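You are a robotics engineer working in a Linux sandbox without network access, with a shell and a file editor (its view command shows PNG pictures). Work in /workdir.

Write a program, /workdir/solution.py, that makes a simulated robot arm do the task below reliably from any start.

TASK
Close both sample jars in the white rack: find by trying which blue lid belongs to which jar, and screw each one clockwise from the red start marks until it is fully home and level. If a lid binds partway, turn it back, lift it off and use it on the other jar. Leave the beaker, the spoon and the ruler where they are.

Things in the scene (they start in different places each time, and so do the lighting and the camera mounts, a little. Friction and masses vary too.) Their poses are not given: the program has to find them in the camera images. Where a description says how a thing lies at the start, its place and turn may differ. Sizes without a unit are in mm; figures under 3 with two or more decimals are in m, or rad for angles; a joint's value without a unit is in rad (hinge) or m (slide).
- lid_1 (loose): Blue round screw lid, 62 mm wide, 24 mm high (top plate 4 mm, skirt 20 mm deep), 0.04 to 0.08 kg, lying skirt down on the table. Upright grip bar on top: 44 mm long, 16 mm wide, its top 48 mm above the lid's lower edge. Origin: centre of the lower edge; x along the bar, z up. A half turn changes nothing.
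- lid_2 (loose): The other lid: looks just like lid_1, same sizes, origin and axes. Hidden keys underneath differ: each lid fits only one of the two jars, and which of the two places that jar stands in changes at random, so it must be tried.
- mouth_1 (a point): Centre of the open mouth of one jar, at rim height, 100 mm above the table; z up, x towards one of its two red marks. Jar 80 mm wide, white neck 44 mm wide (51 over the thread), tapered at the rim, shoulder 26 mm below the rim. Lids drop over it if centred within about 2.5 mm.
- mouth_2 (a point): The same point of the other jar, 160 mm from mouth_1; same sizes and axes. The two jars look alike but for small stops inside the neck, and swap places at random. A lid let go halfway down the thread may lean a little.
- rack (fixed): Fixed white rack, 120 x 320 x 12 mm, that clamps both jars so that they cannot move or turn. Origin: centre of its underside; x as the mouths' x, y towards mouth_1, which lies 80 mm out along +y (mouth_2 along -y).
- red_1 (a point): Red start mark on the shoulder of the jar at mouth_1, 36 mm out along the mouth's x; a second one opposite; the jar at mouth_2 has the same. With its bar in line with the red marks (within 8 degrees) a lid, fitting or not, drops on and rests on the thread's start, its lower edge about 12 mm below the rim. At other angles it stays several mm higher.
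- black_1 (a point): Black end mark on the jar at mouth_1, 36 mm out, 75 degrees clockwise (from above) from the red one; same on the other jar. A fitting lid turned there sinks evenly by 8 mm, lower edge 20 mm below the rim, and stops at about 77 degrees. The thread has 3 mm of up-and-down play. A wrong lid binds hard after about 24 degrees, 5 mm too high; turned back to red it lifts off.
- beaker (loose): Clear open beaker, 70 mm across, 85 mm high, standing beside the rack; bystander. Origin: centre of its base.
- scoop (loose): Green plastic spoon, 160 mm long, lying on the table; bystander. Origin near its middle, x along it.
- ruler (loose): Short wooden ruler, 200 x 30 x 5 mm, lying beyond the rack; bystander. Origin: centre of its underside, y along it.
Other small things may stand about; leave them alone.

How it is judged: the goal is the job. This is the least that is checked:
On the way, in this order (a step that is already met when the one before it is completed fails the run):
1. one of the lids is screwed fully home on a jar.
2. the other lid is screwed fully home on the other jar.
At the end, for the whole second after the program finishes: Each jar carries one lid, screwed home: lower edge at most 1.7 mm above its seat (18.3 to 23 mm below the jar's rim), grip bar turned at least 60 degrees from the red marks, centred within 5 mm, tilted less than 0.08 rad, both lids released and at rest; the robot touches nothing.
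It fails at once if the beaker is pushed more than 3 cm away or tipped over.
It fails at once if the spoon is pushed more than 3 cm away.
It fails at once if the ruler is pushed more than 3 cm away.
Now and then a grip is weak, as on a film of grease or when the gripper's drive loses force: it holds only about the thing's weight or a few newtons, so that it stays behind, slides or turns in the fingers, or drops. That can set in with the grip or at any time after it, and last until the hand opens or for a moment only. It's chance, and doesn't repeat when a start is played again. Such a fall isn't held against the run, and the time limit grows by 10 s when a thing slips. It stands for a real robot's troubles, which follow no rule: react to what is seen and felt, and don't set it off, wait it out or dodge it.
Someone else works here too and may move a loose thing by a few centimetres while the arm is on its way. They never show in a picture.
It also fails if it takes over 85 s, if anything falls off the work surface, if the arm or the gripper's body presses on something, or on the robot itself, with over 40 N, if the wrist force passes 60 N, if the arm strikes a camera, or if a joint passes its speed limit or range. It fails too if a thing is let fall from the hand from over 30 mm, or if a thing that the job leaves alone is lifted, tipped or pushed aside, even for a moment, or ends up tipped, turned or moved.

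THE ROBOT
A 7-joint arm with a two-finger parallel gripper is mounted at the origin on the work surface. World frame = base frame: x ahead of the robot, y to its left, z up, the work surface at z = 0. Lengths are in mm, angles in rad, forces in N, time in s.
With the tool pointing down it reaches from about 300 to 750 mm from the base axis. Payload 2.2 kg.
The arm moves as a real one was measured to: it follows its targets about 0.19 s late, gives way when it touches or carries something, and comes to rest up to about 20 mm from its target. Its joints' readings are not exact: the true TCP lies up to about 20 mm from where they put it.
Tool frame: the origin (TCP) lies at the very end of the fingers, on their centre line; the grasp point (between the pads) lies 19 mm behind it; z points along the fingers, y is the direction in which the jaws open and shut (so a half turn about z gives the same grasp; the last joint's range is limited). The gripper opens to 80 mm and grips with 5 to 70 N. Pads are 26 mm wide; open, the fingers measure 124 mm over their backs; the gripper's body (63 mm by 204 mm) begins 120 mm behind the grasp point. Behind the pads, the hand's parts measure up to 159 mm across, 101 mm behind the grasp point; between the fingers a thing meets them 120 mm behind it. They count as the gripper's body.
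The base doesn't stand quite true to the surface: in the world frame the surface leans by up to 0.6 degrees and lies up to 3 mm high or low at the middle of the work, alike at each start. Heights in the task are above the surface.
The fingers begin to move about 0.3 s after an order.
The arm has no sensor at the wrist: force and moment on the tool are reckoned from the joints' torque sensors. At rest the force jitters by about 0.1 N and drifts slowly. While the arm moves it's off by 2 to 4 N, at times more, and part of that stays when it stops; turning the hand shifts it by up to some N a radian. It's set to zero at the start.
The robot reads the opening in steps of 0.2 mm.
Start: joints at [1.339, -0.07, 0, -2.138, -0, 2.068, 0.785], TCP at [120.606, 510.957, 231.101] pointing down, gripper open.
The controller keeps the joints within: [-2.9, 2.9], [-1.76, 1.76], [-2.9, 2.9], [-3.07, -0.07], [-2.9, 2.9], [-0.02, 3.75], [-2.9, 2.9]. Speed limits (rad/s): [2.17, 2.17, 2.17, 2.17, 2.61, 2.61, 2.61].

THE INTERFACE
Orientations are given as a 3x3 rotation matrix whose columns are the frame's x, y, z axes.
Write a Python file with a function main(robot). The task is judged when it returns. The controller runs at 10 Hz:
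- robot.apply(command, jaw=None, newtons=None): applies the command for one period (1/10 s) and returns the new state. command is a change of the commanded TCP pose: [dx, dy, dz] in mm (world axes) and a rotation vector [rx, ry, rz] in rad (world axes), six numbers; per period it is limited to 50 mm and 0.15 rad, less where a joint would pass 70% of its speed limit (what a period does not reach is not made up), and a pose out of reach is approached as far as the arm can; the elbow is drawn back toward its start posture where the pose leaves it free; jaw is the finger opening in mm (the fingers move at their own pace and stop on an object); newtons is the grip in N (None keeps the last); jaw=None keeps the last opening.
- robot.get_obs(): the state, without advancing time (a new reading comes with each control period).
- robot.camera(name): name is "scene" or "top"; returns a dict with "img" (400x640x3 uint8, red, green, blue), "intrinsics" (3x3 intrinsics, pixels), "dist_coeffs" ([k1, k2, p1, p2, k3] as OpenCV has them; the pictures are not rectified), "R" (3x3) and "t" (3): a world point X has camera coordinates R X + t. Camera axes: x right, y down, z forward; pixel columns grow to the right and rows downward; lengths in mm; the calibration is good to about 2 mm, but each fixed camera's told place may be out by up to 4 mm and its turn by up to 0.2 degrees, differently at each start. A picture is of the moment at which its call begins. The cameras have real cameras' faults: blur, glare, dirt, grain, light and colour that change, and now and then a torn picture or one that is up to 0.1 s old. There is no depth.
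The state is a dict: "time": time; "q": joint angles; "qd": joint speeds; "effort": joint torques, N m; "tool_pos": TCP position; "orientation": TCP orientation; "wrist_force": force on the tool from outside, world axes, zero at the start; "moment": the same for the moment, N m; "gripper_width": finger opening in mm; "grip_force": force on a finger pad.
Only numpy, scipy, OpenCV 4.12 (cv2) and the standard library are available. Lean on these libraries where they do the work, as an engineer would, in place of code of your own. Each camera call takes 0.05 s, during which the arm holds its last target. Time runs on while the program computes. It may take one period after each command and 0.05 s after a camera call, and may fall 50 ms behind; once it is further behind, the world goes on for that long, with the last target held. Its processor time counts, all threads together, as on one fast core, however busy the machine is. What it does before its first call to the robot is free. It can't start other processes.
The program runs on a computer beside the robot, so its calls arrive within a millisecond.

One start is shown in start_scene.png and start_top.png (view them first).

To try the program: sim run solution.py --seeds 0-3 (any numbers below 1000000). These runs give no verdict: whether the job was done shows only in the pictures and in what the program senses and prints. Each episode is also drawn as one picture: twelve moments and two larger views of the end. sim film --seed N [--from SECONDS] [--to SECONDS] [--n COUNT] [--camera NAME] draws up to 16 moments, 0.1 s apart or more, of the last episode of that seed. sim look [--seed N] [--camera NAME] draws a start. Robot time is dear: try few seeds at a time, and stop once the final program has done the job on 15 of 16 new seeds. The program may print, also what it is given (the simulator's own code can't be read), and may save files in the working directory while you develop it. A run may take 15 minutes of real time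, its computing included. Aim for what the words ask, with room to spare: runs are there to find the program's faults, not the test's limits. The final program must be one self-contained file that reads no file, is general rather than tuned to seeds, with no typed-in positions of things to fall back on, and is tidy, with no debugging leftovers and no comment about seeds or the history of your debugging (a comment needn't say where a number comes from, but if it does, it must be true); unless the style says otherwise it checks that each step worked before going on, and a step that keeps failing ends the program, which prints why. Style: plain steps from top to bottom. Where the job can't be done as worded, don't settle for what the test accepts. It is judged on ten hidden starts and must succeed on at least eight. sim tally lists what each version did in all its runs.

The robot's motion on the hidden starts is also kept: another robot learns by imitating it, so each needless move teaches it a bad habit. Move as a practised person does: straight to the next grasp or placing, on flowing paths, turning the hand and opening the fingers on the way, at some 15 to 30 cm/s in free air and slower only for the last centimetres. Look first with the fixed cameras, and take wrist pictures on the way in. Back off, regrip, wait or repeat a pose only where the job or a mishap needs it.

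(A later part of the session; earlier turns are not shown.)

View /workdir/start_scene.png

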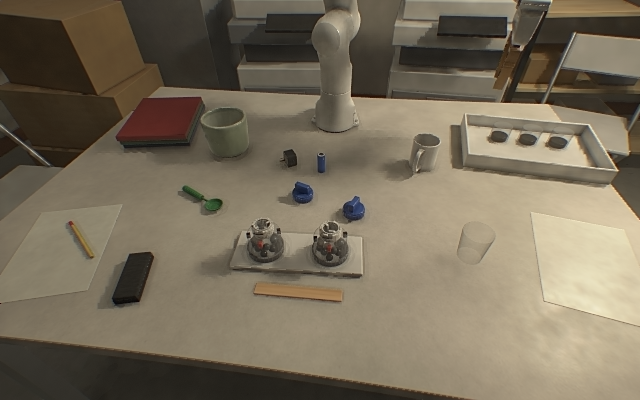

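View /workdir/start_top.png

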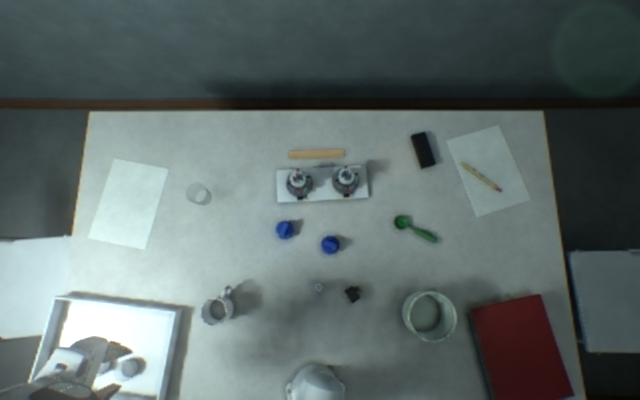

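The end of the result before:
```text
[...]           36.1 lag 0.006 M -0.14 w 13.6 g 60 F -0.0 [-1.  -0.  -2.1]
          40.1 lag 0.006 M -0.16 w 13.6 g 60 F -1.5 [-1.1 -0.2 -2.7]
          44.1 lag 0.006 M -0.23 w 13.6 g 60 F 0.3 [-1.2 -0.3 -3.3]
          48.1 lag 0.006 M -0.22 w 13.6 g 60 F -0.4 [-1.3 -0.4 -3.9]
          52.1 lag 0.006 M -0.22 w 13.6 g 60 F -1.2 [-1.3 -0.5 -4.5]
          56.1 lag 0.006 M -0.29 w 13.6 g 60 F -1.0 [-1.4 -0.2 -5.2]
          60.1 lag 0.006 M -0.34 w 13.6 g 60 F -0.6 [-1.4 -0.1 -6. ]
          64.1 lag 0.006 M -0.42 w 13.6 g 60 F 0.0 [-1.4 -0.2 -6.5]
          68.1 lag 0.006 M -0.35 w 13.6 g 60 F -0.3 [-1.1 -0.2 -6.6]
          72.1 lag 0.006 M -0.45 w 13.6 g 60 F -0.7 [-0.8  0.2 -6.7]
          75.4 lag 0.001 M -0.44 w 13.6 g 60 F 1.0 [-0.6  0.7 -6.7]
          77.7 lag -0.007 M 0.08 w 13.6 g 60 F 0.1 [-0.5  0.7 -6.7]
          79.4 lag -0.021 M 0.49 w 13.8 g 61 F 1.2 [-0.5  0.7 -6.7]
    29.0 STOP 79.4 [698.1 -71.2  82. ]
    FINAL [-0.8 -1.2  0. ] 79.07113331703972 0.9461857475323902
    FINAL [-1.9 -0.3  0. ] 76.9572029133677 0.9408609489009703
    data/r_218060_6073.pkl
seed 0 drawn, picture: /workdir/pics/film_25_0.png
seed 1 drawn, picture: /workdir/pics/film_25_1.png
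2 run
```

View /workdir/pics/film_25_0.png

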